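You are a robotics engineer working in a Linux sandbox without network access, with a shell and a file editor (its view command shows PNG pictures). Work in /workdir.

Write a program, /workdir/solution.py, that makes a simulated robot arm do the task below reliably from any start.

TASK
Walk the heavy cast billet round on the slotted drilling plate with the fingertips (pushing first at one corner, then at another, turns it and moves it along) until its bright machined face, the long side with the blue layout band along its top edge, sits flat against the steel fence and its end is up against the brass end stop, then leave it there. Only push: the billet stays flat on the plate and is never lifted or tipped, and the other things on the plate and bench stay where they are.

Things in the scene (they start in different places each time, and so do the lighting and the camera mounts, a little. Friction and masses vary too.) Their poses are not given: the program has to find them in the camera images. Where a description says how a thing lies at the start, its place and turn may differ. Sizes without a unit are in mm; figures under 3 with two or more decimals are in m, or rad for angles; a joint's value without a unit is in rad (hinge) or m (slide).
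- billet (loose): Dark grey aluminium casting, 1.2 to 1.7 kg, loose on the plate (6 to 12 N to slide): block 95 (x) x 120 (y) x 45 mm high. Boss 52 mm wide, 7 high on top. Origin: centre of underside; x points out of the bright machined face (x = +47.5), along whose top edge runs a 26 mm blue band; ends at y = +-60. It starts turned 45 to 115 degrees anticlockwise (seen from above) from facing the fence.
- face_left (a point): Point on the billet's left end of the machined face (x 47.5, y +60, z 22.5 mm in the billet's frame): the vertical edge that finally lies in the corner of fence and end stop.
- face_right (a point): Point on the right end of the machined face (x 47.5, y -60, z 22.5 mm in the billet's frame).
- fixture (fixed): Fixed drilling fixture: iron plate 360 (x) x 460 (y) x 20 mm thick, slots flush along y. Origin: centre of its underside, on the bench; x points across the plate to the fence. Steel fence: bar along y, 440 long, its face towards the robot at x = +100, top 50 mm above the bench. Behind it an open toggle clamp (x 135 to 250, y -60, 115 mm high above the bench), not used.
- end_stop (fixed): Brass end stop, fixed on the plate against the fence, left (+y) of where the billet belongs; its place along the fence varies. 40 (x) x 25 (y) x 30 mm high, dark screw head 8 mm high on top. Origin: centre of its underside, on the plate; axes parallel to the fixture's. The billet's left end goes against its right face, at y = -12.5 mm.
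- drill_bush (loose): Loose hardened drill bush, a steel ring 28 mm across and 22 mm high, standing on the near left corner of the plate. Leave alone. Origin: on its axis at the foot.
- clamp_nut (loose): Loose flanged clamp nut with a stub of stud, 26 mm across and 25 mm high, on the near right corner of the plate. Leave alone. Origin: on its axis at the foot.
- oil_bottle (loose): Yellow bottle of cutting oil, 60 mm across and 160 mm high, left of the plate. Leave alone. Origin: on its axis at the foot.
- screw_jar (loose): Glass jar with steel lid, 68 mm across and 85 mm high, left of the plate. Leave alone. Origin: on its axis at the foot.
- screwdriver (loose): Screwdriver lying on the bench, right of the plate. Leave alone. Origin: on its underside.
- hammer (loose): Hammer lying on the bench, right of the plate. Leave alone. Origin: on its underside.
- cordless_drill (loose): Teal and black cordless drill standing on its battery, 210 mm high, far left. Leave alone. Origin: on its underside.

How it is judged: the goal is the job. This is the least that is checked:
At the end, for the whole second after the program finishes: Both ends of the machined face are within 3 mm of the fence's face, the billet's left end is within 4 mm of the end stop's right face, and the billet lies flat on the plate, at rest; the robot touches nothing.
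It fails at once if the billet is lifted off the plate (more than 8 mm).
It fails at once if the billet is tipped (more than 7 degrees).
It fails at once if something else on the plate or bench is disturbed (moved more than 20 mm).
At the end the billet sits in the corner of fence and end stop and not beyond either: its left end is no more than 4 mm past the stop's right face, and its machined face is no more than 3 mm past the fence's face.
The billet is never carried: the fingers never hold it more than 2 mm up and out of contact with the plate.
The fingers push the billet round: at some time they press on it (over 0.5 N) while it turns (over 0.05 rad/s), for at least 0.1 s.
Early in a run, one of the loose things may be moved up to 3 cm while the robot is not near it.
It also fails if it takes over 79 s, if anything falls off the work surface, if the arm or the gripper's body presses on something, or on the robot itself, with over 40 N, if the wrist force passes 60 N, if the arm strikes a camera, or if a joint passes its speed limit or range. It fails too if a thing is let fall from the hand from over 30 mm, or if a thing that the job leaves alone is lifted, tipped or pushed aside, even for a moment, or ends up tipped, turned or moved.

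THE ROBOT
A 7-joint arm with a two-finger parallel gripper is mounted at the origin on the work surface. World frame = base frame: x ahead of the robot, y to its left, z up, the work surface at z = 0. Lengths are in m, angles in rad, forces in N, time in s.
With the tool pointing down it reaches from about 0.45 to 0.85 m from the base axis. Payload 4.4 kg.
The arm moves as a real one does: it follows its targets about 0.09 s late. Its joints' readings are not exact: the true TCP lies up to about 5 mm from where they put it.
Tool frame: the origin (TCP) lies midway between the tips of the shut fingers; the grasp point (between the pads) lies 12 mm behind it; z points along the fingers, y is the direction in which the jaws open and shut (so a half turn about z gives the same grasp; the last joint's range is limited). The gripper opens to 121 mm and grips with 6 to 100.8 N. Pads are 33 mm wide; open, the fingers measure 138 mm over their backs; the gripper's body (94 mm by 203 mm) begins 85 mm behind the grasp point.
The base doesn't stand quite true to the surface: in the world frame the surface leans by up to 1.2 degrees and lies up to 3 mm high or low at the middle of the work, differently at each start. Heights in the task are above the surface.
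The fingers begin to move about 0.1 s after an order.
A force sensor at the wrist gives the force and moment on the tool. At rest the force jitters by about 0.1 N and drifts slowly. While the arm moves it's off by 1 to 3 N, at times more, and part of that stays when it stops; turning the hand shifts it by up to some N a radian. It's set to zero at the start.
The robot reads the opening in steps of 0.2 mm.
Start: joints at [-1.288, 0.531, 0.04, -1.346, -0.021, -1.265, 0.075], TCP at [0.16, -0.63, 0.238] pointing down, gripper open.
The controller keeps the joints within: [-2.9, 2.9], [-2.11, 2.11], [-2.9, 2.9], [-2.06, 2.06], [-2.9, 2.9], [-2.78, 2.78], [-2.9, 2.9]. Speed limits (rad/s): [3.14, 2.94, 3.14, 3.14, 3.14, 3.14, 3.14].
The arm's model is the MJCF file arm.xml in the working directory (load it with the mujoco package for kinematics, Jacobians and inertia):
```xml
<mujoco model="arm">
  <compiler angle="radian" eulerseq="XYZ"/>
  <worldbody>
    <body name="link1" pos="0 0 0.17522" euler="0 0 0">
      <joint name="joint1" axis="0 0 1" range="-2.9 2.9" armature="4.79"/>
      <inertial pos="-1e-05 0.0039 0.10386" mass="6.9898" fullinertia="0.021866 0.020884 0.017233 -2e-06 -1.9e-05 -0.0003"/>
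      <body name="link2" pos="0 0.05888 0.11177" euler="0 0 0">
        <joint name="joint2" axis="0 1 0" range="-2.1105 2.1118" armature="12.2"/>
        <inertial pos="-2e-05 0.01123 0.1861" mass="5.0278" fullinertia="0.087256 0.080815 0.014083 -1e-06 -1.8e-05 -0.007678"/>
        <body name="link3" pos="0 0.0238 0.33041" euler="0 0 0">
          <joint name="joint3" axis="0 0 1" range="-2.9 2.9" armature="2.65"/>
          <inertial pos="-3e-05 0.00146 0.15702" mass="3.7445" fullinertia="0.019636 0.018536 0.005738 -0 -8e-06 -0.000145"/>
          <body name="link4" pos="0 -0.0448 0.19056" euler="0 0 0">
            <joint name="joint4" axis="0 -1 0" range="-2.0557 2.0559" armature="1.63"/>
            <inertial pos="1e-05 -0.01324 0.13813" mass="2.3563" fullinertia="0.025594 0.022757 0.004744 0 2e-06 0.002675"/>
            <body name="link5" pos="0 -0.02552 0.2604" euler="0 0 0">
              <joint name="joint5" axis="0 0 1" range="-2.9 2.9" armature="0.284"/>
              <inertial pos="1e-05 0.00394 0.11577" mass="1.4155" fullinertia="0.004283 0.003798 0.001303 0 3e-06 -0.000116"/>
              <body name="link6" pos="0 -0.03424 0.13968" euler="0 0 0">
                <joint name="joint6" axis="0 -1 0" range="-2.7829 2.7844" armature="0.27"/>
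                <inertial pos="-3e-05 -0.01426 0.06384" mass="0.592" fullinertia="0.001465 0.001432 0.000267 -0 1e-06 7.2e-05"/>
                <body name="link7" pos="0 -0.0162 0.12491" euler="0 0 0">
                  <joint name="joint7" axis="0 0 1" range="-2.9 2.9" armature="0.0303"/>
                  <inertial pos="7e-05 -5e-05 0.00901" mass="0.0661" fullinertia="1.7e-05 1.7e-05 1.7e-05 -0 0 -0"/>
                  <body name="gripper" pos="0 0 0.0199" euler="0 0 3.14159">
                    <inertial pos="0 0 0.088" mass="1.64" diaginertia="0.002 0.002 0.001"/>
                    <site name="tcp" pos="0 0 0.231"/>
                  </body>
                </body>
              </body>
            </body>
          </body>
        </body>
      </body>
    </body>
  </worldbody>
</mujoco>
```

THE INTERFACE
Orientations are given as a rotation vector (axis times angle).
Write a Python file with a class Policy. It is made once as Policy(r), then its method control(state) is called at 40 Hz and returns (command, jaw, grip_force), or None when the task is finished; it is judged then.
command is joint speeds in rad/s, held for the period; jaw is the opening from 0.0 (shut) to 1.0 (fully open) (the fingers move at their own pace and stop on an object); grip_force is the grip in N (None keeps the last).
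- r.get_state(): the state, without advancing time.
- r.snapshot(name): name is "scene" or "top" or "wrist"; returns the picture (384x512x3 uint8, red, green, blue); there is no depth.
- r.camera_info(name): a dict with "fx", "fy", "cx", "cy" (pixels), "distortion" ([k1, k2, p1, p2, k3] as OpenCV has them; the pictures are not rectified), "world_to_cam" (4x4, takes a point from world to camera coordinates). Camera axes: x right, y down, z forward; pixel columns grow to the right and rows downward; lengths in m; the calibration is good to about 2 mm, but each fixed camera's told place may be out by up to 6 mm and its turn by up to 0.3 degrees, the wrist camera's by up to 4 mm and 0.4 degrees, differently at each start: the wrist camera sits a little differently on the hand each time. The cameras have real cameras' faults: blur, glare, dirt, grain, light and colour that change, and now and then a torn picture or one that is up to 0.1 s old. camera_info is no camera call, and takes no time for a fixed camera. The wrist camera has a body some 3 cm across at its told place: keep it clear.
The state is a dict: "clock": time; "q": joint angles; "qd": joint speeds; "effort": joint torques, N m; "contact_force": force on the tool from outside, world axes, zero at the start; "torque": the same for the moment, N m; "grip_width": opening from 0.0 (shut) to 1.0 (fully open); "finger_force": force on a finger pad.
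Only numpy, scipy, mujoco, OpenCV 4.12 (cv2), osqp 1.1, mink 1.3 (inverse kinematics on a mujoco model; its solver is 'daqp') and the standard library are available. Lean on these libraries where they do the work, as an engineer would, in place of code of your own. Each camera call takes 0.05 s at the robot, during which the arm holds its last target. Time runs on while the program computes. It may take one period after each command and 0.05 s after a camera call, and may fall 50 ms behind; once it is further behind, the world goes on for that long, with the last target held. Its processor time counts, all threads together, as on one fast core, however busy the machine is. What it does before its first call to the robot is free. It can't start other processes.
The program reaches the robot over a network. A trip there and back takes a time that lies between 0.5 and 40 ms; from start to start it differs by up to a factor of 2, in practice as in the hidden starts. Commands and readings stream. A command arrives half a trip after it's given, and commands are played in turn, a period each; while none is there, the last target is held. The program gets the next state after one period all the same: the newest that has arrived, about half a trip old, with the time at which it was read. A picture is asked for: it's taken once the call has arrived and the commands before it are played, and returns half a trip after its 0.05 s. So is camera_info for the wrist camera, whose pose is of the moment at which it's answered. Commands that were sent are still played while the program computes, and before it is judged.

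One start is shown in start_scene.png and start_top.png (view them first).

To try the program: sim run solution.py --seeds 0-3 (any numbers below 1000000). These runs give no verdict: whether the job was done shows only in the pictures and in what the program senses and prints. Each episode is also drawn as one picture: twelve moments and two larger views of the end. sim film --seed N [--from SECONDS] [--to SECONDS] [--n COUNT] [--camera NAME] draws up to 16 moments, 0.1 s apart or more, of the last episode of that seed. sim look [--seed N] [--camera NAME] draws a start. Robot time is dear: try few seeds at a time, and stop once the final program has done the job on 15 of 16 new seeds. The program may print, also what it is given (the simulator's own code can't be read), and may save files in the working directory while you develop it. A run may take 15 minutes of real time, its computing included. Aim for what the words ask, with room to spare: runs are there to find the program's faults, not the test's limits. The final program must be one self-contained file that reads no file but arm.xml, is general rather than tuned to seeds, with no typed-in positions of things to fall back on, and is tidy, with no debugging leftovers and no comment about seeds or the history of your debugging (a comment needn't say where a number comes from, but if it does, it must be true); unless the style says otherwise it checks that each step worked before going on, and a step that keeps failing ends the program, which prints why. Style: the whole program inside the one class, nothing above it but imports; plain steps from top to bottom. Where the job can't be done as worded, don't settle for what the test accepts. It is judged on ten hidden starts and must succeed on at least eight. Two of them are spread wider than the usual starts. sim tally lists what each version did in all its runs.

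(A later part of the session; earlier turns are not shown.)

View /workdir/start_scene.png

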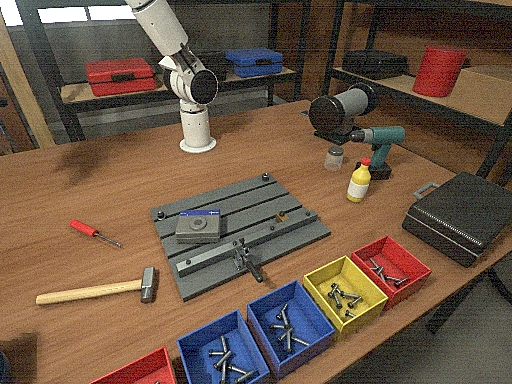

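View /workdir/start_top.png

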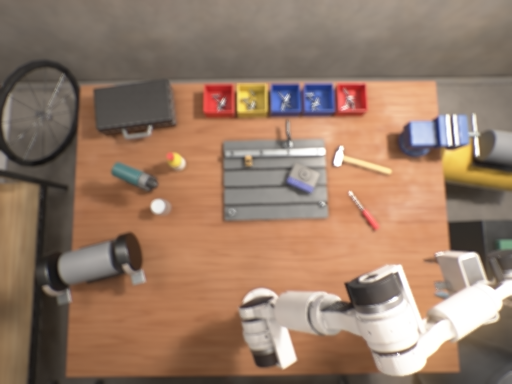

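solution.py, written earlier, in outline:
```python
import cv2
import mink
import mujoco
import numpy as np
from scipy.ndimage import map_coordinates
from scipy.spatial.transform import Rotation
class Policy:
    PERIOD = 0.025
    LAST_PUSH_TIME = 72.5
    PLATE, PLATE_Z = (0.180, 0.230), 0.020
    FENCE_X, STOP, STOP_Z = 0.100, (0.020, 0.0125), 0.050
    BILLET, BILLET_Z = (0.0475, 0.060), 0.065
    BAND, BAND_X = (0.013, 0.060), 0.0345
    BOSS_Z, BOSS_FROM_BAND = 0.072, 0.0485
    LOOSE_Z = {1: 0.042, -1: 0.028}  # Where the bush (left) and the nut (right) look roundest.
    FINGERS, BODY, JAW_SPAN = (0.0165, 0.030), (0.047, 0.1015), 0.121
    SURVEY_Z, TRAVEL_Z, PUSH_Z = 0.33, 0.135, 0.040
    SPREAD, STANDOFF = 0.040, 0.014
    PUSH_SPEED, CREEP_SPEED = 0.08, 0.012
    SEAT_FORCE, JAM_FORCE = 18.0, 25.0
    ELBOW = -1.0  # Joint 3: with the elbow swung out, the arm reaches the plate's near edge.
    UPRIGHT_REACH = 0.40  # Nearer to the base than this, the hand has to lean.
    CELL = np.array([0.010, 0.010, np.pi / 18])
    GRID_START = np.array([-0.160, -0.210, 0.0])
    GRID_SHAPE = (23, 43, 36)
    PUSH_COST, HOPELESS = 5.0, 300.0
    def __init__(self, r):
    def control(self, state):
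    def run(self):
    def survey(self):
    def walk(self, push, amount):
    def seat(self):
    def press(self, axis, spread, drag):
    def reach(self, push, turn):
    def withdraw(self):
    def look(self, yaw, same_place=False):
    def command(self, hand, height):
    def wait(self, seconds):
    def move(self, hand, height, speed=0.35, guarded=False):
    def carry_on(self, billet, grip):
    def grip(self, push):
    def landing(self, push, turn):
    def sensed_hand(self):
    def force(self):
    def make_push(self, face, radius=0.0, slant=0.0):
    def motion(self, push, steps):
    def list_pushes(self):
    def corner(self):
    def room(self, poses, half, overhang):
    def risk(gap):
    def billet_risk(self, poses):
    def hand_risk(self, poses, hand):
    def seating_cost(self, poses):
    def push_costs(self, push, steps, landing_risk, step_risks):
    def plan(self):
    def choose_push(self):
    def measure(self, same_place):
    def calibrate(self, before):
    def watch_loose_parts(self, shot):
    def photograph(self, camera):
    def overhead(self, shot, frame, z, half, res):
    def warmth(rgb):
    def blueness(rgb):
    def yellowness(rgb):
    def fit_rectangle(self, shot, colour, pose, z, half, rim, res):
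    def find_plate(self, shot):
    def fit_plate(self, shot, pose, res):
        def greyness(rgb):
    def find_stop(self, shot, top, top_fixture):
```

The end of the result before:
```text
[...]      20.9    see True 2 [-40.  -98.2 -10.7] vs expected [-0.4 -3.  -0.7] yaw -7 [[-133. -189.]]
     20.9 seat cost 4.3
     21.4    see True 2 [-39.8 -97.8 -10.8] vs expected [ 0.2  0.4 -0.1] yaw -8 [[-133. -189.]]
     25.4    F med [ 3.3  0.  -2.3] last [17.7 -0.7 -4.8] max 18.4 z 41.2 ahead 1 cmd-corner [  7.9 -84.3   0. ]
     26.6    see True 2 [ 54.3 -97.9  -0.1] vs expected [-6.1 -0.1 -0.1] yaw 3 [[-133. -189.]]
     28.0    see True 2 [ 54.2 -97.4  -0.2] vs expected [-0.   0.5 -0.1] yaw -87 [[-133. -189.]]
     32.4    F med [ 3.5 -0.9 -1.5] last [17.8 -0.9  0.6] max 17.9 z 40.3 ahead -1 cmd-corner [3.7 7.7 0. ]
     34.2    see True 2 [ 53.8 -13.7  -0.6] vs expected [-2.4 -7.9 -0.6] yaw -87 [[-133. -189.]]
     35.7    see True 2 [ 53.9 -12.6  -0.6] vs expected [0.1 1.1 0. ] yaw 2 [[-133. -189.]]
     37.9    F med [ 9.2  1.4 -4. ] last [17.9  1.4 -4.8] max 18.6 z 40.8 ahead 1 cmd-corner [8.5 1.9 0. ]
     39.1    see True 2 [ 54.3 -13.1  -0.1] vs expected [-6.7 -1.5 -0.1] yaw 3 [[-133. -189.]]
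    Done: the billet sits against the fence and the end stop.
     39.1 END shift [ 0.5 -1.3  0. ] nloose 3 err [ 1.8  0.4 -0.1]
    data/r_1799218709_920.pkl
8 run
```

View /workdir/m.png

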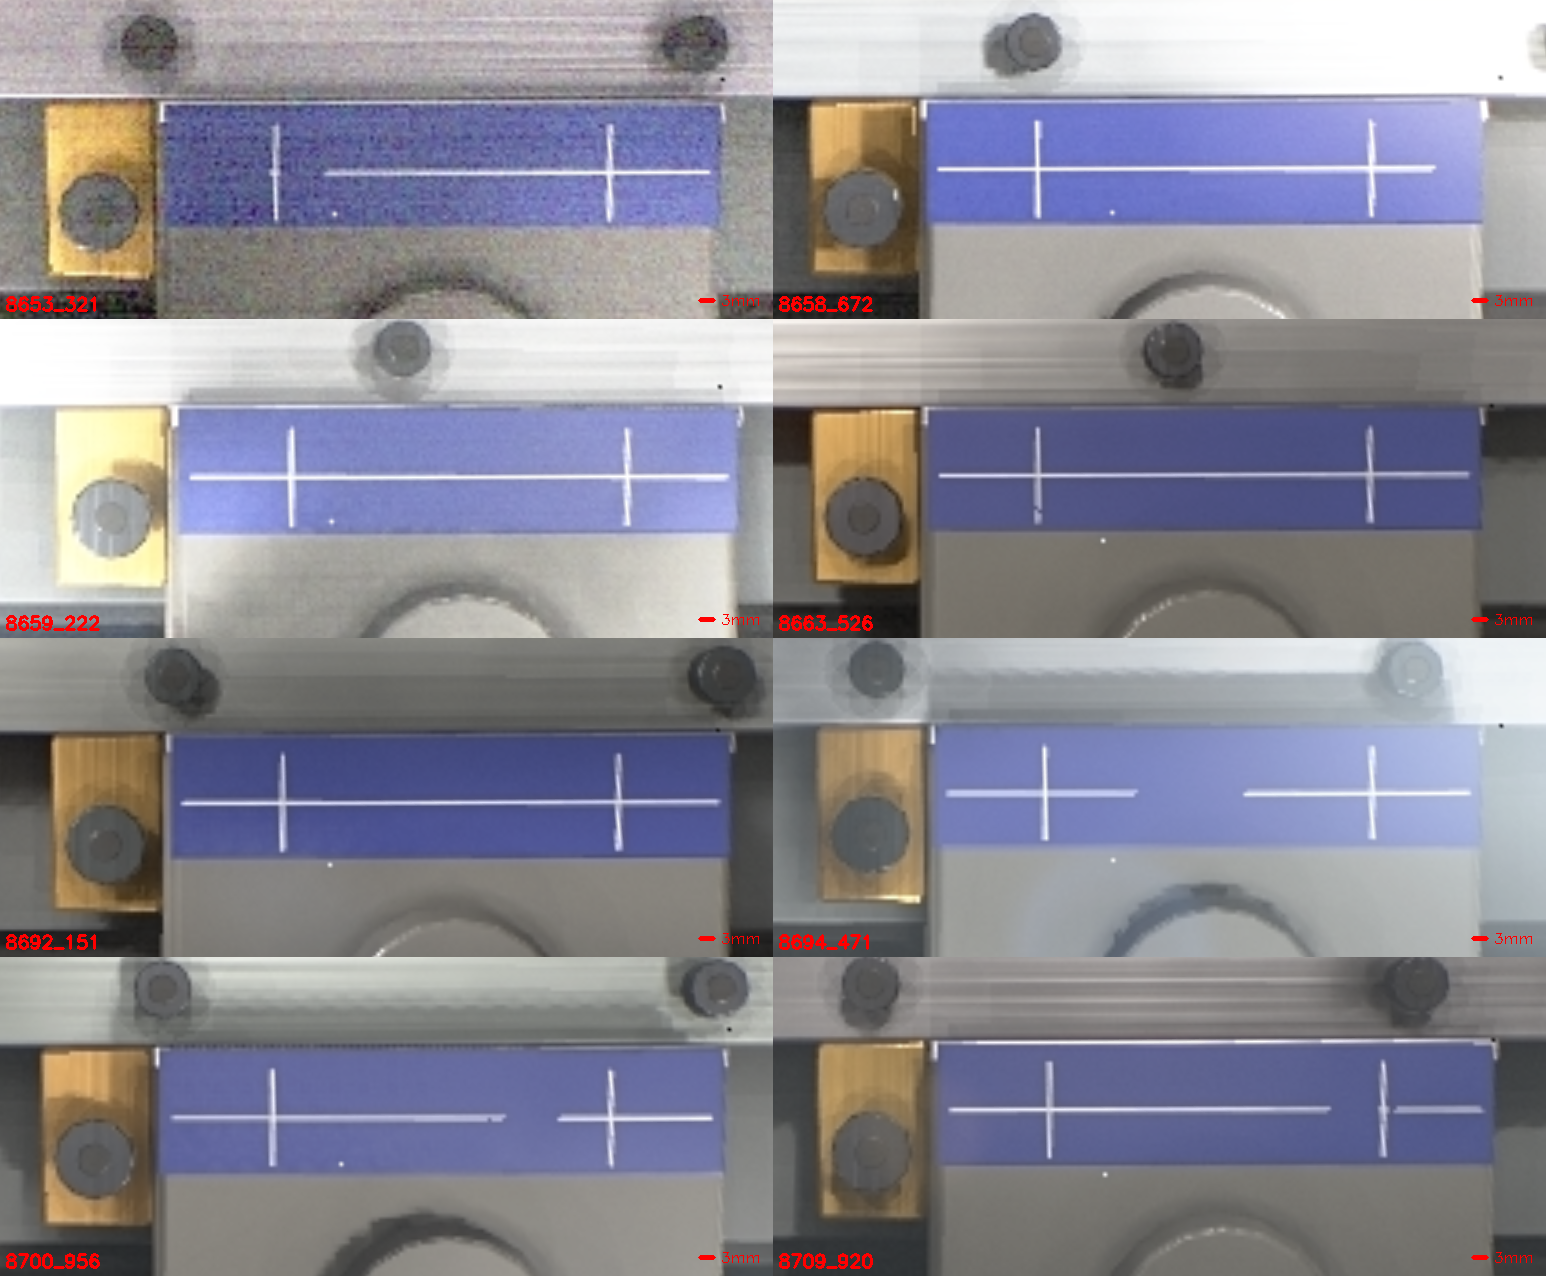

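```bash
cd /workdir; cat > dev/t4.py <<'EOF'
import sys,pickle,glob,numpy as np,cv2
sys.path.insert(0,'.'); from solution import Policy
P=Policy.__new__(Policy); rows=[]
for tag in ('8658_672','8663_526','8709_920'):
    D=pickle.load(open(glob.glob('data/r_*%s.pkl'%tag)[0],'rb')); last=-9; out=[]; n=D['loose'][1]
    for t,c,shot,b,fx in D['shots']:
        if c!='wrist' or t-last<0.3: continue
        last=t; fx=D['fixture'] if fx is None else fx
        rgb,seen,x,y=P.overhead(shot,P.compose(fx,[*n,0]),.023,(.04,.04),.0004)
        if seen[60:140,60:140].mean()<.9: continue
        im=rgb.astype('u1')[...,::-1].copy(); cv2.circle(im,(100,100),33,(0,0,255)); cv2.putText(im,'%.1f'%t,(2,15),0,.5,(0,255,0))
        if b is not None:
            P.fixture=fx;P.billet=b; l=P.find_loose_part(shot,-1,.25)
            if l is not None: cv2.circle(im,tuple(np.int32(100+(l-n)/.0004)),4,(255,0,0),-1)
        out.append(im)
    out=out[:8]; out+= [out[0]*0]*(8-len(out)); rows.append(np.hstack(out))
cv2.imwrite('m.png',np.vstack(rows))
EOF
python dev/t4.py; sim film --seed 94 --from 6.5 --to 11 --n 12 --camera scene
```

View /workdir/m.png

```text
picture: /workdir/pics/part_2_94.png
```

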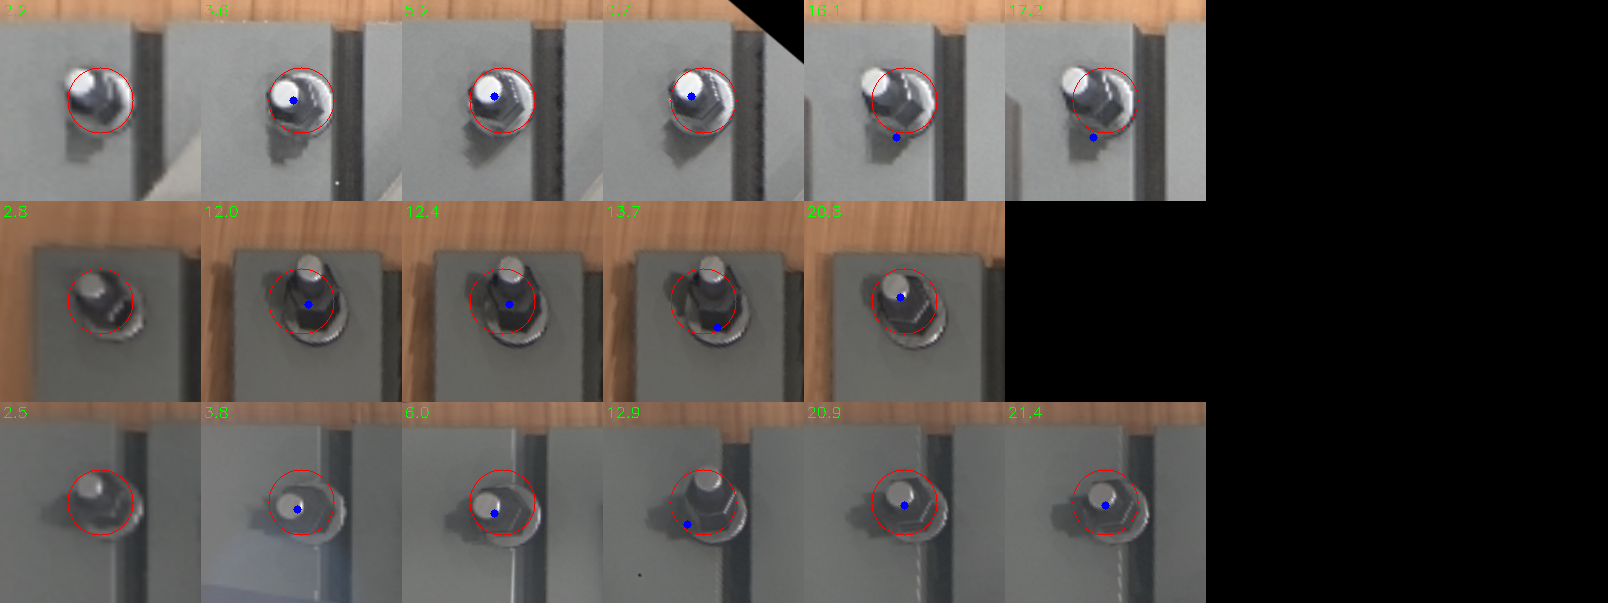

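View /workdir/pics/part_2_94.png

```bash
cd /workdir; sed -n 1,330p solution.py
```

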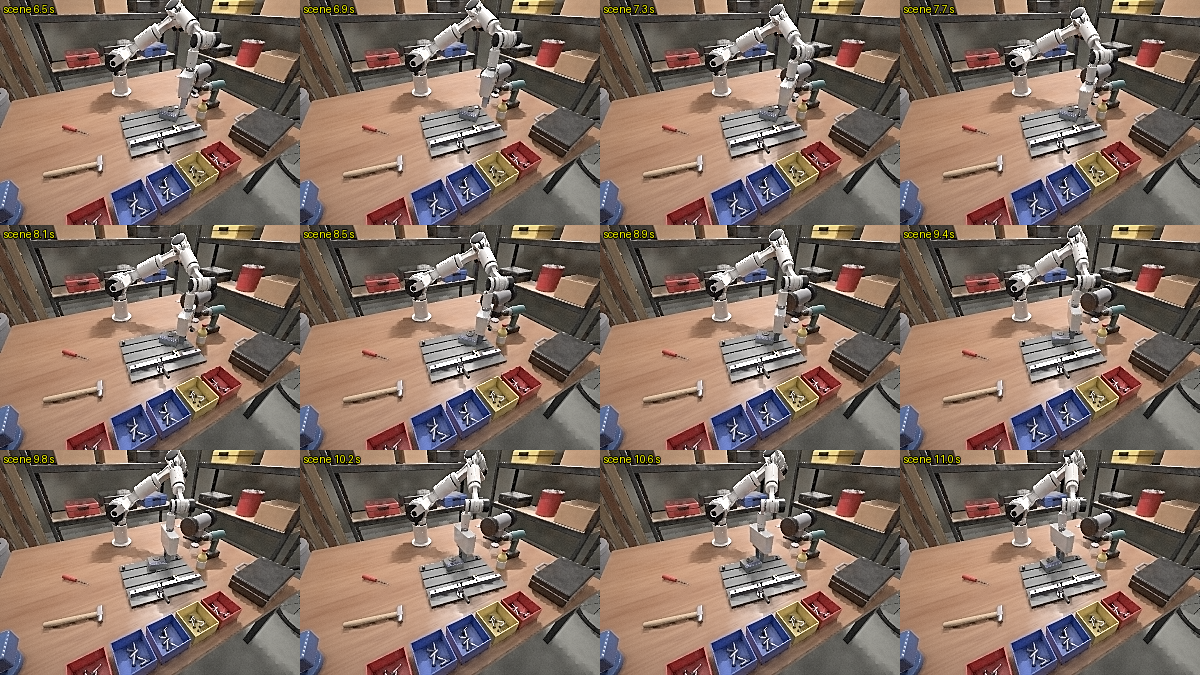

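```text
import cv2
import mink
import mujoco
import numpy as np
from scipy.ndimage import map_coordinates
from scipy.spatial.transform import Rotation


class Policy:
    """Walks the billet round with corner pushes, then seats it against fence and end stop by feel.

    A pose is (x, y, yaw). The billet, the obstacles and the plan are kept in the fixture's frame,
    the hand in the world's. The hand points down and pushes with the narrow sides of its fingertips.
    The steps are generators that yield one command per period; run() takes them in order.
    """

    PERIOD = 0.025
    LAST_PUSH_TIME = 72.5

    # Sizes of the things: pairs are half sides, heights are above the bench.
    PLATE, PLATE_Z = (0.180, 0.230), 0.020
    FENCE_X, STOP, STOP_Z = 0.100, (0.020, 0.0125), 0.050
    BILLET, BILLET_Z = (0.0475, 0.060), 0.065
    BAND, BAND_X = (0.013, 0.060), 0.0345
    BOSS_Z, BOSS_FROM_BAND = 0.072, 0.0485
    LOOSE_Z = {1: 0.042, -1: 0.028}  # Where the bush (left) and the nut (right) look roundest.
    FINGERS, BODY, JAW_SPAN = (0.0165, 0.030), (0.047, 0.1015), 0.121

    # How the hand pushes.
    SURVEY_Z, TRAVEL_Z, PUSH_Z = 0.33, 0.135, 0.040
    SPREAD, STANDOFF = 0.040, 0.014
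    PUSH_SPEED, CREEP_SPEED = 0.08, 0.012
    SEAT_FORCE, JAM_FORCE = 18.0, 25.0
    ELBOW = -1.0  # Joint 3: with the elbow swung out, the arm reaches the plate's near edge.
    UPRIGHT_REACH = 0.40  # Nearer to the base than this, the hand has to lean.

    # The planner's grid of billet poses, and its costs in seconds.
    CELL = np.array([0.010, 0.010, np.pi / 18])
    GRID_START = np.array([-0.160, -0.210, 0.0])
    GRID_SHAPE = (23, 43, 36)
    PUSH_COST, HOPELESS = 5.0, 300.0

    def __init__(self, r):
        cv2.setNumThreads(1)
        self.robot = r
        model = mujoco.MjModel.from_xml_path("arm.xml")
        self.arm, self.sensed_arm = mink.Configuration(model), mink.Configuration(model)
        self.hand_task = mink.FrameTask("tcp", "site", position_cost=1.0, orientation_cost=0.5)
        self.elbow_task = mink.PostureTask(model, cost=[0, 0, 0.01, 0, 0, 0, 0], gain=0.05)
        self.elbow_task.set_target(np.array([0, 0, self.ELBOW, 0, 0, 0, 0]))
        self.limits = [mink.ConfigurationLimit(model, min_distance_from_limits=0.02),
                       mink.VelocityLimit(model, {f"joint{i}": 2.7 for i in range(1, 8)})]
        self.list_pushes()

        self.state = r.get_state()
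        self.arm.update(np.array(self.state["q"], float))
        self.hand, self.height = self.sensed_hand()
        self.jaw = 0.0
        self.ahead = 1  # +1 while the hand pushes with its camera side, -1 with the other.
        self.force_zero = np.zeros(3)
        self.camera_shift, self.shift_weight = np.zeros(3), 0.3
        self.boss_votes = 0.0
        self.has_turned = False
        self.cost_to_go = None
        self.steps = self.run()

    def control(self, state):
        self.state = state
        return next(self.steps, None)

    # ------------------------------------------------------------------ the job

    def run(self):
        try:
            yield from self.survey()
            yield from self.look(self.hand[2])
            failures = 0
            while failures < 4:
                push, amount = self.choose_push()
                if push is not None:
                    failures = 0 if (yield from self.walk(push, amount)) else failures + 1
                elif (yield from self.seat()):
                    print("Done: the billet sits against the fence and the end stop.")
                    return
                else:
                    failures += 1
            raise RuntimeError("four tries in a row have failed")
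        except RuntimeError as why:
            print(f"Stopped: {why}.")

    def survey(self):
        """Finds the plate with the top camera, then measures it and what is on it with the wrist camera."""
        last = None
        for _ in range(8):
            top = self.photograph("top")
            rough, match = self.find_plate(top)
            if match > 0.7 and last is not None and self.distance(rough, last) < 0.004:
                break
            last = rough
        else:
            raise RuntimeError("the top camera does not show the plate")
        self.bottle = self.find_bottle(top, rough)
        for offset in ((0, 0), (-0.03, 0.03), (-0.03, -0.03), (-0.06, 0), (0.02, 0)):
            yield from self.move(self.compose(rough, np.add([-0.035, 0, 0], [*offset, 0])), self.SURVEY_Z)
            yield from self.wait(0.3)
            shots = [self.photograph("wrist") for _ in range(2)]
            other, _ = self.fit_plate(shots[0], self.fit_plate(shots[0], rough, 0.004)[0], 0.002)
            self.fixture, match = self.fit_plate(shots[1], other, 0.002)
            band = self.find_band(shots[1])
            if match < 0.8 or self.distance(self.fixture, other) > 0.001 or band is None:
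                continue
            self.survey_yaw = self.view_yaw = self.hand[2]
            self.billet = self.relative(self.fixture, self.compose(band, [-self.BAND_X, 0, 0]))
            self.billet = self.face_forward(shots[1], self.billet)
            self.stop_y = self.find_stop(shots[1], top, rough)
            self.loose = [self.find_loose_part(shots[1], side) for side in (1, -1)]
            if all(found is not None for found in (self.stop_y, *self.loose)):
                return
        raise RuntimeError("the wrist camera does not show the plate, billet, end stop, bush and nut")

    def walk(self, push, amount):
        """Makes one push of the plan. Returns whether the billet went where it should."""
        if not (yield from self.reach(push, amount * push["turn"])):
            return False
        start, grip = self.billet, self.grip(push)
        length = amount * push["stride"]
        gone = speed = 0.0
        while gone < length and np.linalg.norm(self.force()) < self.JAM_FORCE:
            speed = min(self.PUSH_SPEED, speed + 0.3 * self.PERIOD, np.sqrt(0.6 * (length - gone)))
            gone = min(length, gone + speed * self.PERIOD)
            yield self.carry_on(self.compose(start, self.motion(push, gone / push["stride"])), grip)
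        yield from self.wait(0.15 if gone == length else 0)
        expected = self.compose(start, self.motion(push, amount))
        yield from self.withdraw()
        self.has_turned |= abs(self.wrap(self.billet[2] - start[2])) > 0.08
        if self.distance(self.billet, expected) > 0.025:
            print("The billet jammed or strayed in a push.")
            return False
        return True

    def seat(self):
        """Presses the billet to the fence, along it to the stop, and to the fence again. Returns whether it sits."""
        for axis, spread, drag in ((0, self.SPREAD, 0.0), (1, self.SPREAD, 0.002), (0, 0.0, 0.001)):
            if not (yield from self.press(axis, spread, drag)):
                return False
        error = np.abs(self.billet - self.corner())
        if error[:2].max() > 0.006 or error[2] > 0.025:
            print("The camera does not show the billet in the corner.")
            return False
        return True

    def press(self, axis, spread, drag):
        """Squares the billet and slides it along x or y, dragging a little towards the corner, until it is stopped.

        Returns whether it was stopped where the fence or the end stop is.
        """
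        push = dict(self.make_push(axis), spread=spread)
        if not (yield from self.reach(push, 0.0)):
            return False
        start, grip = self.billet, self.grip(push)
        along, across = np.eye(3)[[axis, 1 - axis]]
        gap = (self.corner() - start)[axis]
        gone, speed, track, stopped = 0.0, 0.0, [], False
        while not stopped and gone < gap + 0.030 and self.force()[0] < self.JAM_FORCE:
            speed = min(self.PUSH_SPEED, speed + 0.3 * self.PERIOD,
                        max(self.CREEP_SPEED, np.sqrt(0.3 * max(0.0, gap - 0.003 - gone))))
            gone += speed * self.PERIOD
            squared = min(1.0, gone / np.clip(gap, 0.005, 0.025))
            yield self.carry_on(start + gone * along + squared * (drag * across - [0, 0, start[2]]), grip)
            felt = self.compose(self.relative(self.fixture, self.sensed_hand()[0]), self.relative(grip, np.zeros(3)))
            track.append(felt[axis])
            stopped = self.force()[0] > self.SEAT_FORCE and np.ptp(track[-8:]) < 0.0008
        yield from self.withdraw()
        if not stopped or abs(track[-1] - self.corner()[axis]) > 0.008:
            print(f"The billet did not come to rest at the {('fence', 'end stop')[axis]}.")
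            return False
        return True

    def reach(self, push, turn):
        """Sets the fingertips down behind the billet and brings them up to it. Returns whether that worked."""
        if self.state["clock"] > self.LAST_PUSH_TIME:
            raise RuntimeError("no time is left for another push")
        self.jaw = push["spread"] / self.JAW_SPAN
        planned = self.billet
        yield from self.look(self.landing(push, turn)[2], same_place=True)
        if self.distance(self.billet, planned) > 0.012 or self.cost_to_go is None:
            print("Something has moved since the push was planned.")
            return False
        self.force_zero = np.array(self.state["contact_force"])
        landing = self.landing(push, turn)
        yield from self.move(landing, self.TRAVEL_Z)
        yield from self.move(landing, self.BILLET_Z + 0.012)
        if not (yield from self.move(landing, self.PUSH_Z, speed=0.06, guarded=True)):
            print("The fingertips landed on something.")
            yield from self.move(landing, self.TRAVEL_Z)
            yield from self.look(self.hand[2])
            return False
        yield from self.move(self.compose(landing, [self.ahead * self.STANDOFF, 0, 0]), self.PUSH_Z, speed=0.04)
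        return True

    def withdraw(self):
        """Backs the fingertips off the billet, rises and looks at the result."""
        x, y, _ = self.sensed_hand()[0]
        back = self.compose([x, y, self.hand[2]], [-0.006 * self.ahead, 0, 0])
        yield from self.move(back, self.PUSH_Z)
        yield from self.wait(0.1)
        yield from self.move(back, self.TRAVEL_Z)
        yield from self.look(self.hand[2])

    def look(self, yaw, same_place=False):
        """Measures the billet with the hand at this yaw or, failing that, from higher up and other sides."""
        for attempt in range(5):
            x, y, _ = self.compose(self.fixture, self.billet)
            viewpoint = self.compose([x, y, (yaw, yaw, 0.0, -1.5, 0.0)[attempt]], [-0.085, 0, 0])
            yield from self.move(viewpoint, self.TRAVEL_Z + 0.04 * attempt)
            yield from self.wait(0.25)
            if self.measure(same_place):
                return
        raise RuntimeError("the wrist camera does not show the billet")

    # ------------------------------------------------------------------ moving the arm

    def command(self, hand, height):
        """The joint speeds that bring the hand to this pose in one period."""
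        self.hand, self.height = np.array(hand, float), height
        radius = np.hypot(*hand[:2])
        lean = max(0.0, self.UPRIGHT_REACH - radius) / 0.37 * np.array([-hand[1], hand[0], 0]) / radius
        turn = Rotation.from_rotvec(lean) * Rotation.from_euler("xz", [np.pi, hand[2]])
        self.hand_task.set_target(mink.SE3.from_rotation_and_translation(
            mink.SO3.from_matrix(turn.as_matrix()), np.array([*hand[:2], height])))
        speeds = mink.solve_ik(self.arm, [self.hand_task, self.elbow_task], self.PERIOD, "daqp",
                               damping=1e-6, limits=self.limits)
        self.arm.integrate_inplace(speeds, self.PERIOD)
        return speeds, self.jaw, 40.0

    def wait(self, seconds):
        for _ in range(round(seconds / self.PERIOD)):
            yield self.command(self.hand, self.height)

    def move(self, hand, height, speed=0.35, guarded=False):
        """A smooth straight move. A guarded one stops, returning False, if the fingertips press down on something."""
        start = np.array([*self.hand, self.height])
        change = np.array([*hand, height]) - start
        length = np.linalg.norm(change[[0, 1, 3]])
        count = int(max(length / speed, np.sqrt(length * 3.0), abs(change[2]) / 1.4, 0.1) / self.PERIOD)
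        for u in np.arange(1, count + 1) / count:
            if guarded and self.force()[2] < -7:
                return False
            pose = start + change * u * u * (3 - 2 * u)
            yield self.command(pose[:3], pose[3])
        return True

    def carry_on(self, billet, grip):
        """One period of a push towards this billet pose. The hand yields so as not to lift it or bear down on it."""
        self.billet = billet
        hand = self.compose(self.compose(self.fixture, billet), grip)
        hand[2] = self.hand[2] + self.wrap(hand[2] - self.hand[2])
        upwards = self.force()[2]
        height = self.height - 0.0008 * self.PERIOD * (upwards - np.clip(upwards, -2, 2))
        return self.command(hand, np.clip(height, self.PUSH_Z - 0.005, self.PUSH_Z + 0.006))

    def grip(self, push):
        """The hand's pose in the billet's frame during a push."""
        return push["hand"] + [0, 0, 0 if self.ahead > 0 else np.pi]

    def landing(self, push, turn):
        """The hand's pose before a push: camera first if the last joint has room for the turn, else half turned."""
        x, y, yaw = self.compose(self.compose(self.fixture, self.billet), push["landing"])
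        neutral = np.arctan2(y, x) + 0.7 * self.ELBOW
        middle = self.wrap(yaw + turn / 2 - neutral)
        self.ahead = 1 if abs(middle) + abs(turn) / 2 < 2.45 else -1
        if self.ahead < 0:
            middle = self.wrap(middle + np.pi)
        return np.array([x, y, neutral + middle - turn / 2])

    def sensed_hand(self):
        """The hand's pose and height from the joint readings; under load they differ from the commanded ones."""
        self.sensed_arm.update(np.array(self.state["q"], float))
        tcp = self.sensed_arm.get_transform_frame_to_world("tcp", "site").as_matrix()
        return np.array([*tcp[:2, 3], np.arctan2(tcp[1, 0], tcp[0, 0])]), tcp[2, 3]

    def force(self):
        """What the fingers exert: along the push, to its left, and upwards."""
        x, y, z = self.force_zero - self.state["contact_force"]
        return np.array([*self.ahead * self.compose([0, 0, -self.hand[2]], [x, y, 0])[:2], z])

    # ------------------------------------------------------------------ planning the walk

    def make_push(self, face, radius=0.0, slant=0.0):
        """A push that heads so many quarter turns (face) from the billet's x axis, in steps of one grid cell.

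        With a radius, one fingertip pushes at a corner while the other steadies the face, and the billet
        swings round a point that far to its left (to its right if negative). Without, it slides straight.
        """
        depth, width = self.BILLET[::-1] if face % 2 else self.BILLET
        heading = np.array([0, 0, face * np.pi / 2])
        offset = -np.sign(radius) * (width - self.FINGERS[1] - 0.004) - depth * np.tan(slant)
        hand = self.compose(heading, [-depth - self.FINGERS[0], offset, 0])
        pivot = self.compose(heading, [0, radius, 0])[:2]
        stride = np.hypot(*hand[:2] - pivot) * self.CELL[2] if radius else self.CELL[0]
        return {"hand": hand, "landing": self.compose(hand, [-self.STANDOFF, 0, 0]), "spread": self.SPREAD,
                "pivot": pivot, "turn": np.sign(radius) * self.CELL[2], "stride": stride,
                "slide": self.compose(heading + [0, 0, slant], [0 if radius else self.CELL[0], 0, 0])[:2],
                "steps": np.arange(1, 1 + (min(10, int(0.22 / stride)) if radius else 15))}

    def motion(self, push, steps):
        """The billet's pose after so many steps of a push, seen from where it began."""
        steps = np.asarray(steps, float)[..., None]
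        return self.compose([*push["pivot"], 0] + steps * [*push["slide"], push["turn"]], [*-push["pivot"], 0])

    def list_pushes(self):
        """Lists the kinds of push, and the cell that each step of each leads to from every cell of the grid."""
        self.pushes = [self.make_push(face, radius) for face in range(4) for radius in (0.065, -0.065, 0.14, -0.14)]
        self.pushes += [self.make_push(face, slant=slant) for face in range(4) for slant in (0, 0.25, -0.25)]
        self.grid = np.indices(self.GRID_SHAPE).reshape(3, -1).T * self.CELL + self.GRID_START
        for push in self.pushes:
            ends = self.compose(self.grid, self.motion(push, push["steps"])[:, None])
            cells = np.rint((ends - self.GRID_START) / self.CELL).astype(int)
            push["leads_to"] = np.ravel_multi_index(tuple(np.moveaxis(cells, -1, 0)), self.GRID_SHAPE,
                                                    mode=("clip", "clip", "wrap"))

    def corner(self):
        """The billet's pose when the job is done."""
        return np.array([self.FENCE_X - self.BILLET[0], self.stop_y - self.BILLET[1], 0.0])

    def room(self, poses, half, overhang):
        """The gap from boxes on the plate to the fence, stop, bush and nut, or to an overhang past the plate's ends."""
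        x, y = self.extent(poses, half)
        stop = [self.FENCE_X - 0.025, self.stop_y + self.STOP[1]]
        return np.min([self.FENCE_X - poses[..., 0] - x,
```

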